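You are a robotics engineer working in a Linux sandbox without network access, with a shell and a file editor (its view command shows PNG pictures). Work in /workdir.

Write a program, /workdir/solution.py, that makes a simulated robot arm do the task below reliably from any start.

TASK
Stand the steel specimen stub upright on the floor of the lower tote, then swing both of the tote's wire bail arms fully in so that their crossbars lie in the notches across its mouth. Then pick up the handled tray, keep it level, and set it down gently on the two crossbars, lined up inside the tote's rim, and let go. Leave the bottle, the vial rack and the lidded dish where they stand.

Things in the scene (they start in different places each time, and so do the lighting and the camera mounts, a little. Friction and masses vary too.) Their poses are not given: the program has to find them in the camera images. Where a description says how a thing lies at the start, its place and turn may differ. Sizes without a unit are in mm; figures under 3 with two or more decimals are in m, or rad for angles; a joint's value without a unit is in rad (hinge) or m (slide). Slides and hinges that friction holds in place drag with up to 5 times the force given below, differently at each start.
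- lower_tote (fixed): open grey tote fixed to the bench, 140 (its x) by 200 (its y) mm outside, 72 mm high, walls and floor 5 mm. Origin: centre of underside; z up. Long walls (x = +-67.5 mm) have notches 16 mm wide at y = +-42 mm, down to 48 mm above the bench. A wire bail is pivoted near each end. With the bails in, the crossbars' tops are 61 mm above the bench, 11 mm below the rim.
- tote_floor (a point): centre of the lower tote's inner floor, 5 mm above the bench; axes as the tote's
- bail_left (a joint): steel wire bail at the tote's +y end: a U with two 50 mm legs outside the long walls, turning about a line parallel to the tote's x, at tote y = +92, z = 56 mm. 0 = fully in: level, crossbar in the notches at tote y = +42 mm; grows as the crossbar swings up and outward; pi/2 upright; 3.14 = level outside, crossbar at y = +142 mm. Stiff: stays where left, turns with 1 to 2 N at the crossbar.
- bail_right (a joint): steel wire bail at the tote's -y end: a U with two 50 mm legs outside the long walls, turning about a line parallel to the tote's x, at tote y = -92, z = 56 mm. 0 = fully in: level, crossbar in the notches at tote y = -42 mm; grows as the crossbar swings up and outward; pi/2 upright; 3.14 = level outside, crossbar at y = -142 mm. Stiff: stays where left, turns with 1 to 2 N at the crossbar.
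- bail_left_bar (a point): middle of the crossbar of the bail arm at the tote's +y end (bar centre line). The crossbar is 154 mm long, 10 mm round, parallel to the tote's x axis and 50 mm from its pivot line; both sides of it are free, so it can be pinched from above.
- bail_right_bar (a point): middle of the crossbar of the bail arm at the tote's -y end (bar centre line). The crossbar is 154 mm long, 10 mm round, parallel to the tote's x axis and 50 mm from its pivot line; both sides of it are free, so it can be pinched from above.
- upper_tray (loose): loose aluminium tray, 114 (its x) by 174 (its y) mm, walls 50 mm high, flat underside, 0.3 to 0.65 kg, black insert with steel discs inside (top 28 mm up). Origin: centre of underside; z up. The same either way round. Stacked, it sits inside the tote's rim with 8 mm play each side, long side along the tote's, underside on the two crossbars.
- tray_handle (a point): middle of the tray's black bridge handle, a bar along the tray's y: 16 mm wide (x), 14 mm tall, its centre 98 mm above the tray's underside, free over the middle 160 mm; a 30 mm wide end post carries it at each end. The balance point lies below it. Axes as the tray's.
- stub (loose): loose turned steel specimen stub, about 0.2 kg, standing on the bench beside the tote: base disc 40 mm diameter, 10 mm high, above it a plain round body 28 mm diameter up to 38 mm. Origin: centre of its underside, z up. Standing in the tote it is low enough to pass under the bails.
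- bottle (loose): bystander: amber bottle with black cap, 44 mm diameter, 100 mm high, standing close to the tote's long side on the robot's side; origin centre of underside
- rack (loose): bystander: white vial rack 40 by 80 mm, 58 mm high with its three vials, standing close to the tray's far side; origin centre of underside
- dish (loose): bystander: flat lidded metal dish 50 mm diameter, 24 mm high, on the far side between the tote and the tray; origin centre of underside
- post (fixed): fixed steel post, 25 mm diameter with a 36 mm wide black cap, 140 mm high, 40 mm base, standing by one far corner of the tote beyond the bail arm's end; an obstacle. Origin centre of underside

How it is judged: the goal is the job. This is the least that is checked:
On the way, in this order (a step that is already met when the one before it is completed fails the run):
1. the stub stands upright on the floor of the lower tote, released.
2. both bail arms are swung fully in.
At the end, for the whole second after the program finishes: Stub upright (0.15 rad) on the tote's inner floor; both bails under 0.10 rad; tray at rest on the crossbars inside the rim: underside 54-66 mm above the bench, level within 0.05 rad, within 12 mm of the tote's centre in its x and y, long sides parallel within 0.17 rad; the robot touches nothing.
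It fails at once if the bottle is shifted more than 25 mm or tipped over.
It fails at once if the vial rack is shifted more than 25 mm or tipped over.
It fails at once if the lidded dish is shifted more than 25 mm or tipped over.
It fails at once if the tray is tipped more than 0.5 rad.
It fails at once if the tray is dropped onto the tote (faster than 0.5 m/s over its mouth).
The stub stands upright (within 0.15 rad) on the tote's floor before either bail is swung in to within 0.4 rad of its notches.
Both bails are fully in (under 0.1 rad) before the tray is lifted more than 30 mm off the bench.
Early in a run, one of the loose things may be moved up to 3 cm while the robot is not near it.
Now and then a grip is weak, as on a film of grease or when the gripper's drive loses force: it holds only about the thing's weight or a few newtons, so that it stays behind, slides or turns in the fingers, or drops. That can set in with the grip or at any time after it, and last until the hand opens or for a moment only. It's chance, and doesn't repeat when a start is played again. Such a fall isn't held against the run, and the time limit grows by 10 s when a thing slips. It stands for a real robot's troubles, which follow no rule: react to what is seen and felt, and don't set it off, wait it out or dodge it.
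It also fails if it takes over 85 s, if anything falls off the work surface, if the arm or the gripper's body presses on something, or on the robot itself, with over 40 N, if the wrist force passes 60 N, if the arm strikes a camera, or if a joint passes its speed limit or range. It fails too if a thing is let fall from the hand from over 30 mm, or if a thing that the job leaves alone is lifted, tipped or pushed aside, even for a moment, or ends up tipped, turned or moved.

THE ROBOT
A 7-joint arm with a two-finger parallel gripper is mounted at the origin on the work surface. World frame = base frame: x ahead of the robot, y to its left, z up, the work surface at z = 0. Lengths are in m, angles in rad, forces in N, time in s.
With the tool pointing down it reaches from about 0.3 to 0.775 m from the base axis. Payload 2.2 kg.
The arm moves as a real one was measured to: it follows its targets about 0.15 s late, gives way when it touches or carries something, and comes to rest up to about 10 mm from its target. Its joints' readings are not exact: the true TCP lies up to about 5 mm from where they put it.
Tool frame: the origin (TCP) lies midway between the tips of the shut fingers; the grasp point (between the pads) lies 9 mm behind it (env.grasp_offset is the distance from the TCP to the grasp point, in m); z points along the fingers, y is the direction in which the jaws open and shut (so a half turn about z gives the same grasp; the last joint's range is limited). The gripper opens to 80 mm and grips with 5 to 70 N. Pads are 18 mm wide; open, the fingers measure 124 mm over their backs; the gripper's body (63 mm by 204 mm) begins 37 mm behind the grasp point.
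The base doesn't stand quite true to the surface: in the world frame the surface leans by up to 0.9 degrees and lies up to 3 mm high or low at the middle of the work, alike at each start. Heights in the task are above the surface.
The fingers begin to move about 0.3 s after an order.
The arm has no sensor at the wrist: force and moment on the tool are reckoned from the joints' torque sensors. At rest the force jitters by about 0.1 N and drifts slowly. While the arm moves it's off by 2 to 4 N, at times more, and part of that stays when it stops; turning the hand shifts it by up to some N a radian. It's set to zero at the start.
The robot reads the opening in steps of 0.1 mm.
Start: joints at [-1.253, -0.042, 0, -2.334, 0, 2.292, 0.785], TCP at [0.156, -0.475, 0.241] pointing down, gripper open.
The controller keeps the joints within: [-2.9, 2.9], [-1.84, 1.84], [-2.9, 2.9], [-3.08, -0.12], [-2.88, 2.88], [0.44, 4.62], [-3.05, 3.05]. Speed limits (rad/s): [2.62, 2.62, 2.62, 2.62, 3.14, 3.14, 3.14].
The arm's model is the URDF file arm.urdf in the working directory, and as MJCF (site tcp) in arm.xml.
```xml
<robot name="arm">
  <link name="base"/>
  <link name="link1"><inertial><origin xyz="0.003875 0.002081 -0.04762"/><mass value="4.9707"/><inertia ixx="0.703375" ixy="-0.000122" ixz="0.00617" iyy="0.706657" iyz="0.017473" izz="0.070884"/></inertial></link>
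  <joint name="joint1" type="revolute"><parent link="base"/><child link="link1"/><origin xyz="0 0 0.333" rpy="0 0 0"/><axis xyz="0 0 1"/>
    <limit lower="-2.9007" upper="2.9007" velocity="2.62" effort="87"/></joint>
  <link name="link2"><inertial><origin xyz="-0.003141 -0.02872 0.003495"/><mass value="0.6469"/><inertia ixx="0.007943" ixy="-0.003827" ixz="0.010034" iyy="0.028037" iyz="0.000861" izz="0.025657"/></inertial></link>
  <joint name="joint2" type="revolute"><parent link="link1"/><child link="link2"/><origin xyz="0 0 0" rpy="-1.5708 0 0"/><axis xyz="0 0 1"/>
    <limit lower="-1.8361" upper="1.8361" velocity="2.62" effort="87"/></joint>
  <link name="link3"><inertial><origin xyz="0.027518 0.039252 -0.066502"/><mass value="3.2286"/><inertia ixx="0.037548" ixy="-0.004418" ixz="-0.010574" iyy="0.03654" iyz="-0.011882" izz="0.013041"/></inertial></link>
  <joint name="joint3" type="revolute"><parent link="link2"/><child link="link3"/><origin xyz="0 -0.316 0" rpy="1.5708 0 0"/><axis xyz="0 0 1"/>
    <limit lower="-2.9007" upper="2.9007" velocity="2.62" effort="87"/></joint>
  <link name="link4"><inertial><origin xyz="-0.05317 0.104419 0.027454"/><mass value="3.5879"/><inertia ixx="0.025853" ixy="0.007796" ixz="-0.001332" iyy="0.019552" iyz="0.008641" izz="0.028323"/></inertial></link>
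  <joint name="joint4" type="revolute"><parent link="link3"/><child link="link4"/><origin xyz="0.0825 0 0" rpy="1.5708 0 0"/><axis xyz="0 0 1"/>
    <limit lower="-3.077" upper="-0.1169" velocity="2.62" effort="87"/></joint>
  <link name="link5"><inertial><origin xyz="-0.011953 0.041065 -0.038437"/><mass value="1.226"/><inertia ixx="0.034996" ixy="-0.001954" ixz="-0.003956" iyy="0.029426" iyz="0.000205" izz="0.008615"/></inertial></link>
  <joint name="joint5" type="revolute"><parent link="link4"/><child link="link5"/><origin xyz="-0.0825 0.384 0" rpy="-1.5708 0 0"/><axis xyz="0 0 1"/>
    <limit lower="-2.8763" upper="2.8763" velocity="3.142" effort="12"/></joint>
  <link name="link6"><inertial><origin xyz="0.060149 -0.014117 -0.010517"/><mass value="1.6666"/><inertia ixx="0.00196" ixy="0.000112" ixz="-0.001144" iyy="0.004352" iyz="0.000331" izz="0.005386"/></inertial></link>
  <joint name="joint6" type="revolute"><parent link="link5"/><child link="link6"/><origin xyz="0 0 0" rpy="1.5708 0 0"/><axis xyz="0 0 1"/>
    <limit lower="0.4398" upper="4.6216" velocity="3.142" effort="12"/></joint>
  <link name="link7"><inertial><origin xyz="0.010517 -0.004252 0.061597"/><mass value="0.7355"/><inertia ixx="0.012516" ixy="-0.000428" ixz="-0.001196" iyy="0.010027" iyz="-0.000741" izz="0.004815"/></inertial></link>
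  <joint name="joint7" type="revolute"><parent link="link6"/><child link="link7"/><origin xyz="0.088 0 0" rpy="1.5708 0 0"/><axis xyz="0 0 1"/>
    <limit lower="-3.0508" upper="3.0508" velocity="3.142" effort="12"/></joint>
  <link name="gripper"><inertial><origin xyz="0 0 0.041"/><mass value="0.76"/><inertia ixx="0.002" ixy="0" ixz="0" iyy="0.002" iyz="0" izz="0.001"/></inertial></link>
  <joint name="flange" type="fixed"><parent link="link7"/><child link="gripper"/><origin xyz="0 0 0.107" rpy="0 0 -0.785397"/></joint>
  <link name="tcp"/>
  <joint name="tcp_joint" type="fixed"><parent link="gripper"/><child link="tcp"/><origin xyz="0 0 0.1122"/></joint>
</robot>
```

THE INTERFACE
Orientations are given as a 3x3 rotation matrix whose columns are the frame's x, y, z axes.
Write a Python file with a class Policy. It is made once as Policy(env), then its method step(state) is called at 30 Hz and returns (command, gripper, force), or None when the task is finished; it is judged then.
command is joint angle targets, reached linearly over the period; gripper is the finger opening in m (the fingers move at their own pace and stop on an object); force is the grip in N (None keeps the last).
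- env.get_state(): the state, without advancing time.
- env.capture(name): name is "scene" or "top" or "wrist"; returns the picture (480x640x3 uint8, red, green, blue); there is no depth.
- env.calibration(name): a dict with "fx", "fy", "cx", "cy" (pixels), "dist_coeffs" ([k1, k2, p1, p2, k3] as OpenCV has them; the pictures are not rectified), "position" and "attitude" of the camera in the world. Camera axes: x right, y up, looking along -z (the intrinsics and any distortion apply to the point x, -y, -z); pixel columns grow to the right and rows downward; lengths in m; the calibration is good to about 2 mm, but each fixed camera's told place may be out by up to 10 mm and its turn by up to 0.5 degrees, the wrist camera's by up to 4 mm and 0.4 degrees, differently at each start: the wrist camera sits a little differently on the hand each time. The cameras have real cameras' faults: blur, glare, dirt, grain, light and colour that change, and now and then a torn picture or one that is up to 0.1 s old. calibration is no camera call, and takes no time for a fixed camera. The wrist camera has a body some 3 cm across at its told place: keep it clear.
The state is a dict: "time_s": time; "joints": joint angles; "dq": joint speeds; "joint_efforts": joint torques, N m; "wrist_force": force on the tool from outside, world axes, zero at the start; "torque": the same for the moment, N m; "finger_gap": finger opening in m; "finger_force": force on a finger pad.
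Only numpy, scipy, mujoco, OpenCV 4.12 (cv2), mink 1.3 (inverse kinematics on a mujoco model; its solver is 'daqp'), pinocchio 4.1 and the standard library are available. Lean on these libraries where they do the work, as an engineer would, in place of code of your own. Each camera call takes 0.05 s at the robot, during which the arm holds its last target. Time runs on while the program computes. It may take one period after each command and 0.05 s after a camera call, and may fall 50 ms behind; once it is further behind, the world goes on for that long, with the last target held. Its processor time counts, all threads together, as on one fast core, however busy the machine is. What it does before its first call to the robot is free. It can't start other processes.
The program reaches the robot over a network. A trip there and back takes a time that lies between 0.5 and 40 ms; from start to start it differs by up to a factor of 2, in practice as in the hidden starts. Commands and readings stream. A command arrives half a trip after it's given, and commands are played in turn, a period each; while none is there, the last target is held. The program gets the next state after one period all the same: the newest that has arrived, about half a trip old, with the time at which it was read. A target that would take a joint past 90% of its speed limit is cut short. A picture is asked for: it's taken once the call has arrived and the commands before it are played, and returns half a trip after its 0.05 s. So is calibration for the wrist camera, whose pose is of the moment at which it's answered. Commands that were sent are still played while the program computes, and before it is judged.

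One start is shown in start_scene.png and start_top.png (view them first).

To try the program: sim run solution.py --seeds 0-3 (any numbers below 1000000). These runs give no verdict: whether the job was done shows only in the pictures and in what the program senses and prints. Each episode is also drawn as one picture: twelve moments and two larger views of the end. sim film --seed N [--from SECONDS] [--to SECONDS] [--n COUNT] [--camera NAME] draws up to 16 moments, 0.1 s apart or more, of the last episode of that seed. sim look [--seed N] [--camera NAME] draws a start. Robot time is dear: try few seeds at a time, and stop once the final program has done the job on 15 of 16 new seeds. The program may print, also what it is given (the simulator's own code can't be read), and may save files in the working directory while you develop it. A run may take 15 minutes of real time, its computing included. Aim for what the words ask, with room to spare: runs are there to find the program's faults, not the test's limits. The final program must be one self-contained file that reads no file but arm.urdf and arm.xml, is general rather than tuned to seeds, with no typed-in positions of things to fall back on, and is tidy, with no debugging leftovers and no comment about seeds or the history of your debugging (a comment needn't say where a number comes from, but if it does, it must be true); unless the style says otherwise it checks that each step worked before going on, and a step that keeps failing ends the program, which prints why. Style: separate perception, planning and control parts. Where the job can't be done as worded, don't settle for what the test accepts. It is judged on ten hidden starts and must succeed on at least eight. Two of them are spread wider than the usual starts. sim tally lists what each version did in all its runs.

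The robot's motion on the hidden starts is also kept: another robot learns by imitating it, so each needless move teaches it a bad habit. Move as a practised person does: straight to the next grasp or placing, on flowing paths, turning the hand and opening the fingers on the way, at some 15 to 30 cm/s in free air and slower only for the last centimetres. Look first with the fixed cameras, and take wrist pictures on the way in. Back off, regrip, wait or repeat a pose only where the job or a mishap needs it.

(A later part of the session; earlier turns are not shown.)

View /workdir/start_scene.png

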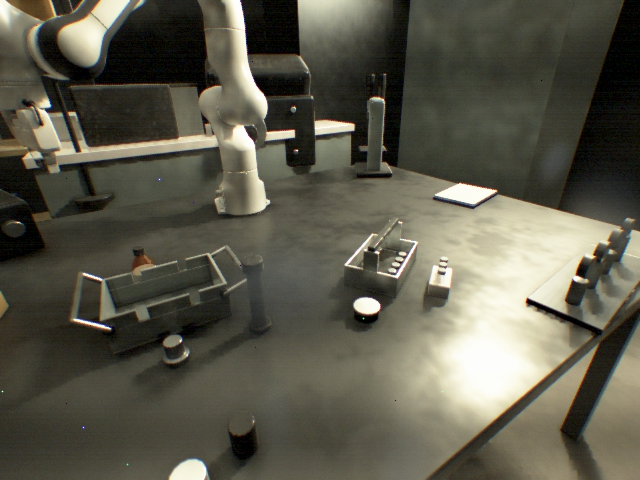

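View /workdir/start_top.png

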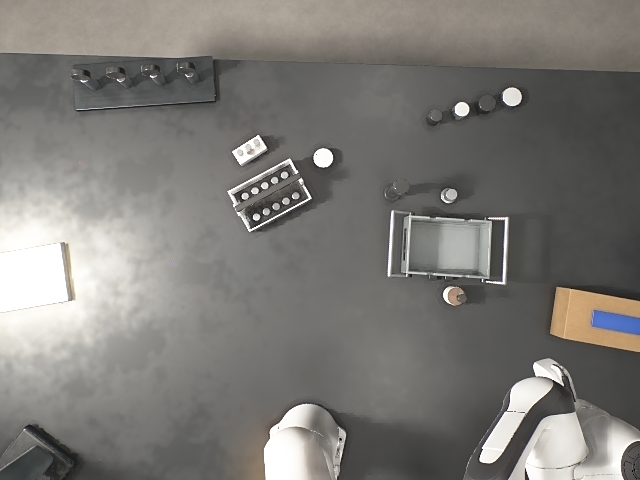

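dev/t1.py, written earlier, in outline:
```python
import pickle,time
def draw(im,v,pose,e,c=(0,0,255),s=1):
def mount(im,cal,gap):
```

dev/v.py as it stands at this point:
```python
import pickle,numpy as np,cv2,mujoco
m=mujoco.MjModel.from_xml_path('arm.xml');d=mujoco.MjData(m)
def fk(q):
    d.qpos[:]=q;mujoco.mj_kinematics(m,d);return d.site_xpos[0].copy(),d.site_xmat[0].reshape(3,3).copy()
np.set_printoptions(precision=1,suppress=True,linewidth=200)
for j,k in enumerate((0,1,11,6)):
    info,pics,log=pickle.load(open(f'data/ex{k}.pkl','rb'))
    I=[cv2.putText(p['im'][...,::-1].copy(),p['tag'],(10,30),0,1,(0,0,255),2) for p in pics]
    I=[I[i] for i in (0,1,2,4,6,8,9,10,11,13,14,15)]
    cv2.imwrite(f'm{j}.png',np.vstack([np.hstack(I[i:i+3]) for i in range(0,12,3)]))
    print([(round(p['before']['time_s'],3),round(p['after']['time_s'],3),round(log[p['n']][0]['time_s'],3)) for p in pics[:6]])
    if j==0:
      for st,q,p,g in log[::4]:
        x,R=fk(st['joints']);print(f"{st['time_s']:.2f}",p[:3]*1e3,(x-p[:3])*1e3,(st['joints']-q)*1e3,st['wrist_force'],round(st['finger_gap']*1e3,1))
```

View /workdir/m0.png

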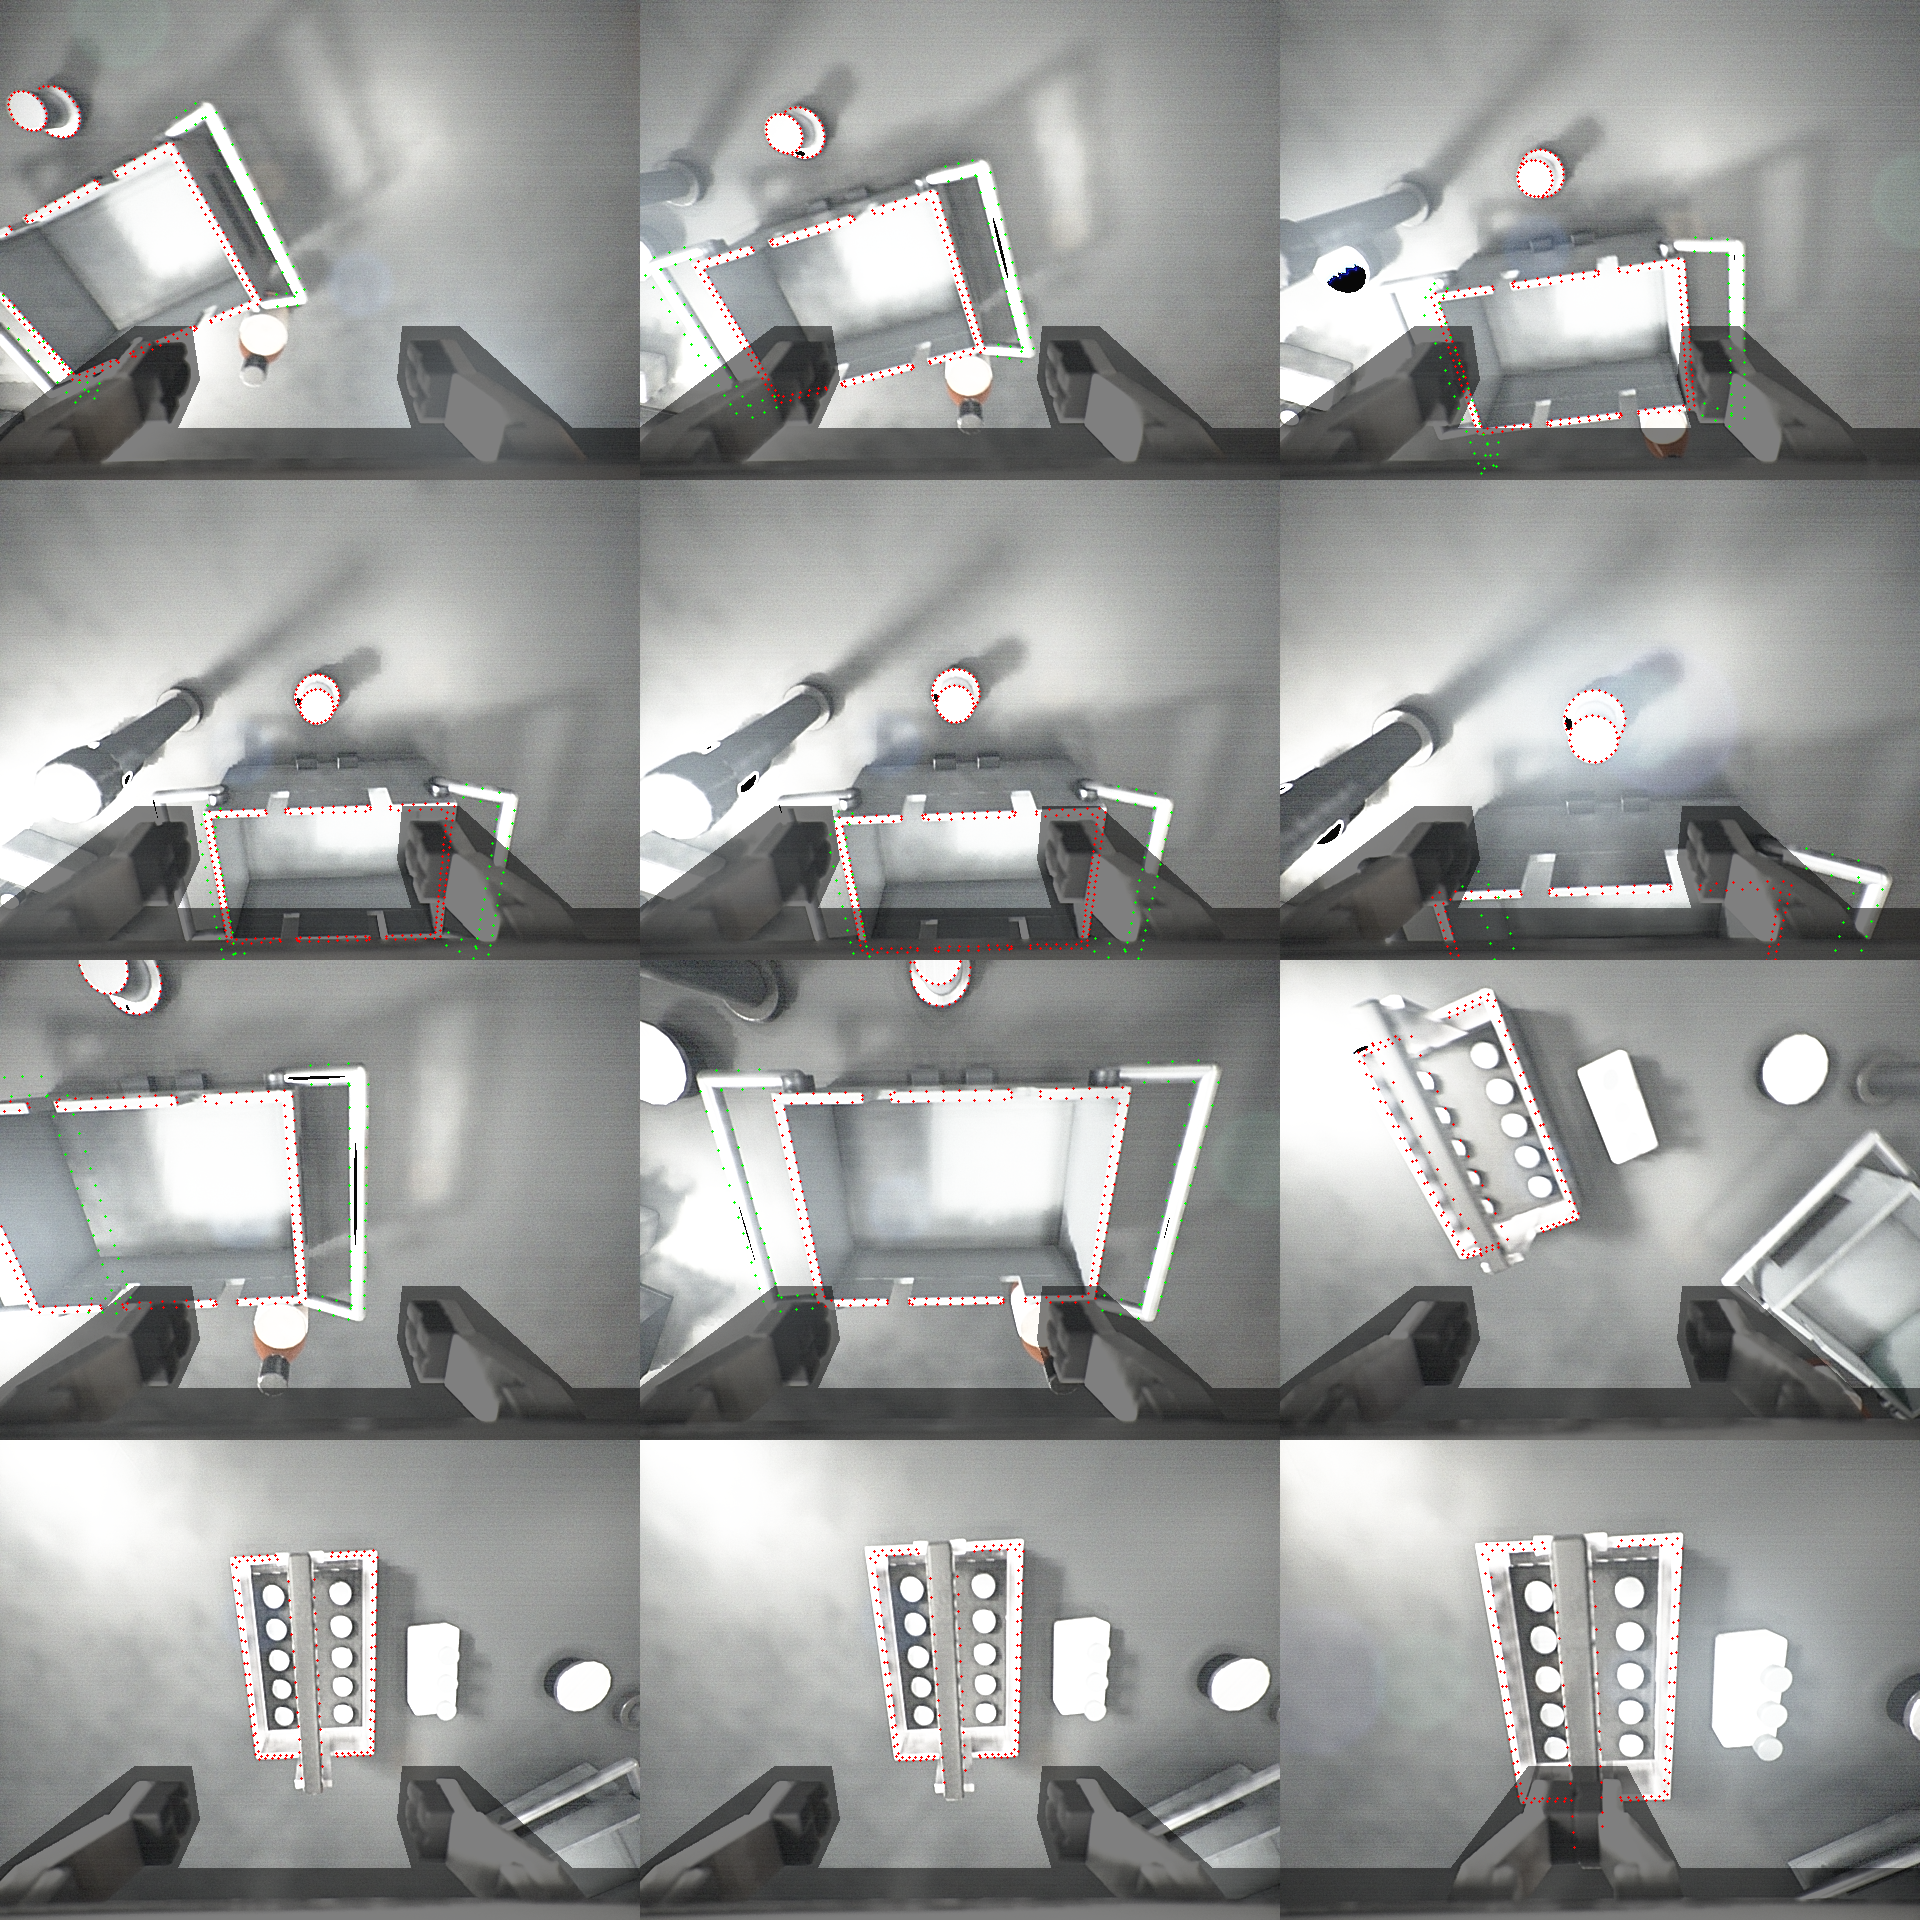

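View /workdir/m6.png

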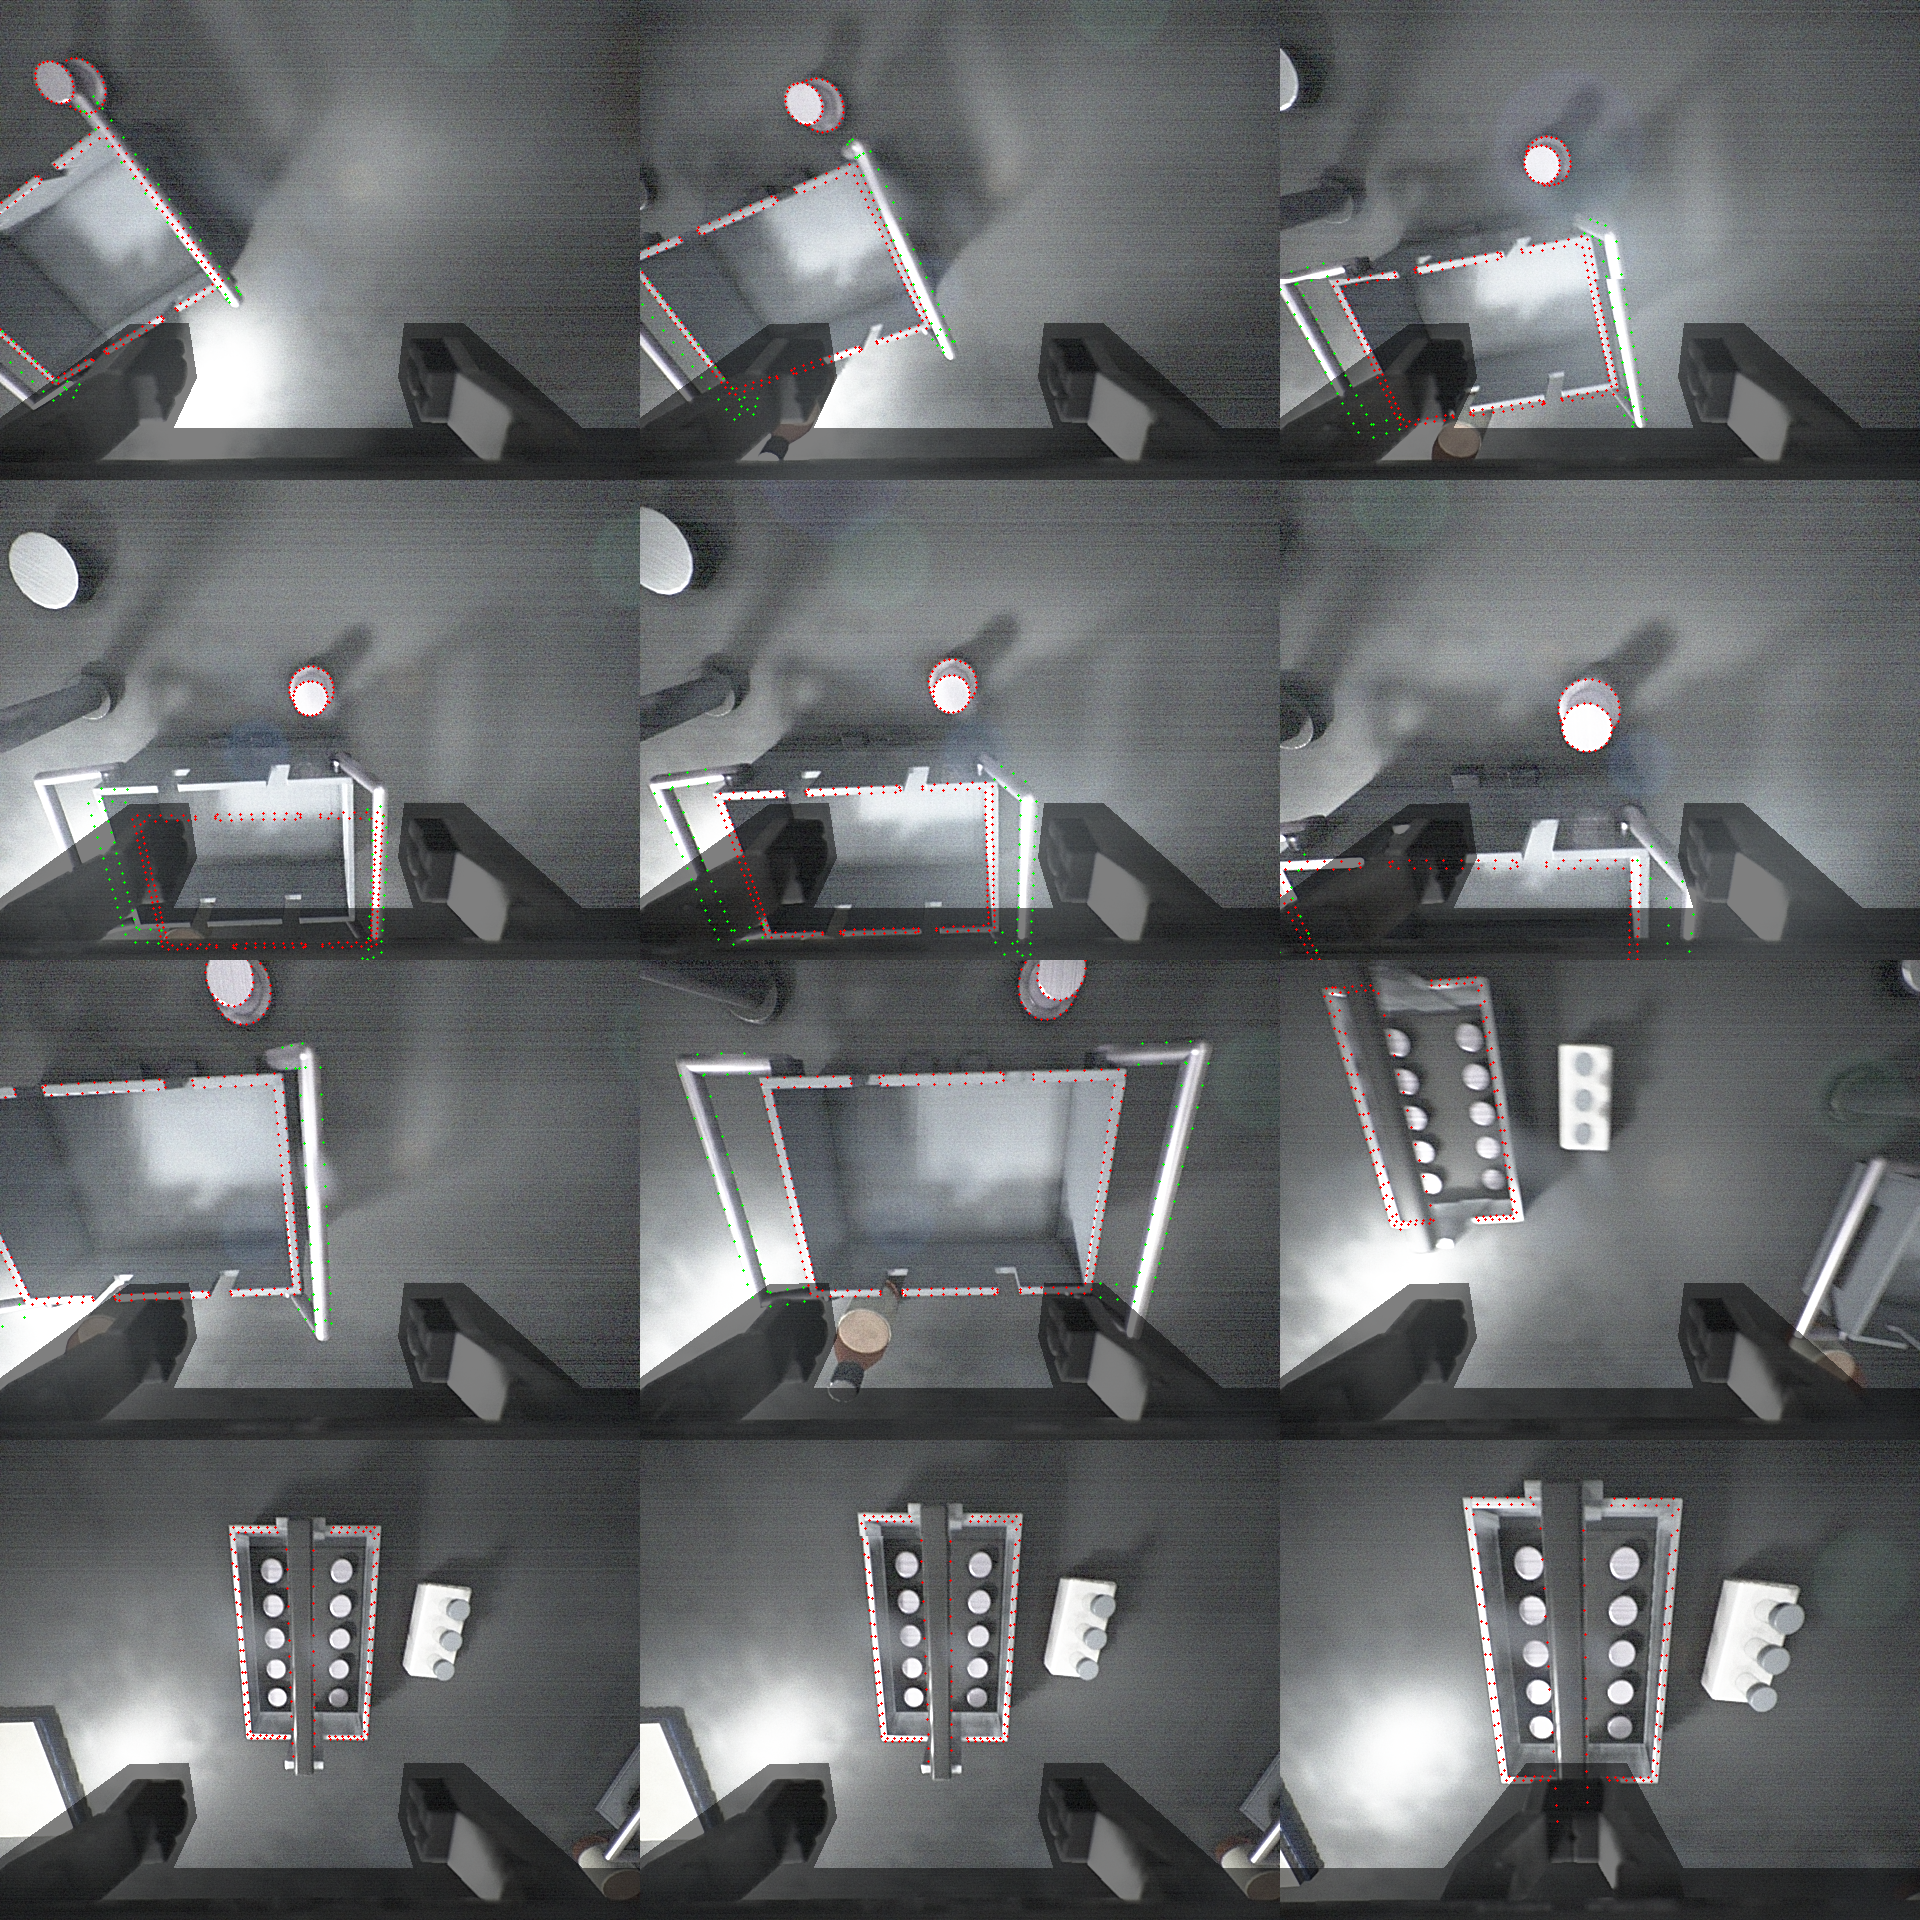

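```bash
cd /workdir; cat > dev/t2.py <<'E'
import sys;sys.path.insert(0,'dev')
from t1 import *
row=[];row2=[];row3=[]
for k in (0,1,11,6):
    info,pics,log=pickle.load(open(f'data/ex{k}.pkl','rb'));cal=info['wrist'][1]
    M=mount(pics[4]['im'],cal,.08)[0];mp=to_local(M,MP);mr=rotation(M).T@MR
    for tag,mod,key in(('tray22',tray_edges,'tray'),('tote',tote_edges,'tote')):
        p=[p for p in pics if p['tag']==tag][0];x,R=fk(p['before']['joints']);v=View(p['im'],cal,x+R@mp,R@mr,1.2);g=info[key]
        P=v.search(pose_of(g[0],g[1],0,g[2]),mod,.03,.002,turns=span(.04,.02));P,vis,q=v.fit(P,mod,[.01,.01,.005,.03,.01,.01],(5,4,3,2,2))
        if key=='tray':
            print(k,'z',P[2]*1e3,q)
            for x in(-1,1):
                o=[]
                for y in range(-2,3):
                    dm=lambda e:circle_edges(.0095,.028,20,.3)
                    s=v.search(np.r_[to_world(P,[x*.028,y*.028,0]),P[3:]],dm,.008,.001);s,_,q=v.fit(s,dm,[.003,.003,0,0,0,0]);o.append(to_local(P,s[:3])[:2]*1e3)
                    rr=np.arange(.007,.012,.00025);o[-1]=np.r_[o[-1],1e3*rr[v.score(s,np.array([circle_edges(r,.028,20) for r in rr])).argmax()]]
                print(np.array(o).T.ravel())
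            w=np.arange(.002,.006,.0005);print('wall',100*v.score(P,np.array([rim_edges(TRAY_HALF,x,TRAY_RIM,20) for x in w])))
        else:
            an=np.arange(1.5,3.2,.02)
            for side in(1,-1):
              best=[]
              for r in(.003,.0035,.004,.0045,.005):
                for hx in(.074,.075,.076,.077,.078):
                    e=to_local(P,v.position)
                    def be(a):
                        bar,pv=bar_centre(side,a),np.array([0,side*PIVOT_Y,PIVOT_Z]);al=np.array([hx,0,0])
                        return np.vstack([rod_edges(bar-al,bar+al,.005,e,14,.6)]+[rod_edges(.7*pv+.3*bar+s*al,bar+s*al,r,e,6,.6) for s in(1,-1)])
                    sc=v.score(P,np.array([be(a) for a in an]));best.append((round(float(sc.max()),2),r,hx,round(float(an[sc.argmax()]),2)))
              print(sorted(best)[::-1][:3])
E
OMP_NUM_THREADS=1 python dev/t2.py
```

```text
0 z 1.4213060126935753 0.40540540540540543
[-30.6 -30.6 -30.4 -30.4 -30.3 -54.1 -26.1   1.9  30.1  58.2   9.8   9.5   9.8   9.5   9.5]
[ 29.3  29.5  29.7  29.7  29.9 -54.3 -26.4   1.8  29.7  57.8   9.8   9.5   9.8   9.8   9.5]
wall [ 6.   7.8 10.4 13.2 15.1 16.1 15.8 15.4]
[(0.21, 0.003, 0.076, 3.06), (0.19, 0.003, 0.077, 3.06), (0.18, 0.0035, 0.076, 3.06)]
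[(0.35, 0.003, 0.077, 2.66), (0.33, 0.0035, 0.077, 2.66), (0.31, 0.0035, 0.078, 2.7)]
1 z 0.35052823404945754 0.7837837837837838
[-29.9 -29.9 -29.9 -29.9 -30.2 -57.  -28.8  -0.8  27.3  55.4   9.    9.    9.3   9.    9.3]
[ 30.4  30.2  30.5  30.2  30.3 -57.2 -28.9  -0.9  27.3  55.5   9.3   9.3   9.3   9.5   9.3]
wall [18.2 28.3 36.1 40.3 39.7 35.3 28.4 21.5]
[(0.2, 0.0035, 0.078, 2.64), (0.19, 0.0045, 0.078, 2.64), (0.19, 0.004, 0.078, 2.64)]
[(0.15, 0.005, 0.078, 2.82), (0.15, 0.0045, 0.078, 2.0), (0.15, 0.004, 0.078, 2.1)]
11 z 2.3678834021453223 0.6351351351351351
[-30.2 -30.1 -30.2 -30.1 -30.3 -57.1 -29.2  -0.9  27.2  55.1   9.3   9.3   9.3   9.3   9.3]
[ 30.1  29.9  29.9  29.8  30.  -57.6 -29.3  -1.1  27.1  55.2   9.3   9.3   9.3   9.3   9.5]
wall [18.3 27.2 34.7 39.3 39.8 37.  32.1 26.8]
[(0.41, 0.003, 0.077, 2.86), (0.4, 0.003, 0.078, 2.86), (0.37, 0.0035, 0.077, 2.86)]
[(0.42, 0.003, 0.078, 2.92), (0.4, 0.0035, 0.078, 2.92), (0.4, 0.003, 0.077, 2.92)]
6 z 1.8166885276591624 0.668918918918919
[-30.9 -30.7 -30.5 -30.2 -30.  -55.9 -28.2   0.   27.9  56.1   9.    9.    9.    9.    9.3]
[ 29.2  29.5  29.8  30.   30.2 -56.6 -28.6  -0.7  27.4  55.7   9.3   9.    9.    9.3   9.3]
wall [14.6 20.5 26.2 30.8 33.8 32.5 28.4 23.6]
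[(0.27, 0.003, 0.076, 2.94), (0.26, 0.0035, 0.076, 2.94), (0.25, 0.003, 0.075, 2.94)]
[(0.27, 0.003, 0.075, 2.94), (0.26, 0.004, 0.078, 2.94), (0.26, 0.0035, 0.075, 2.94)]
```

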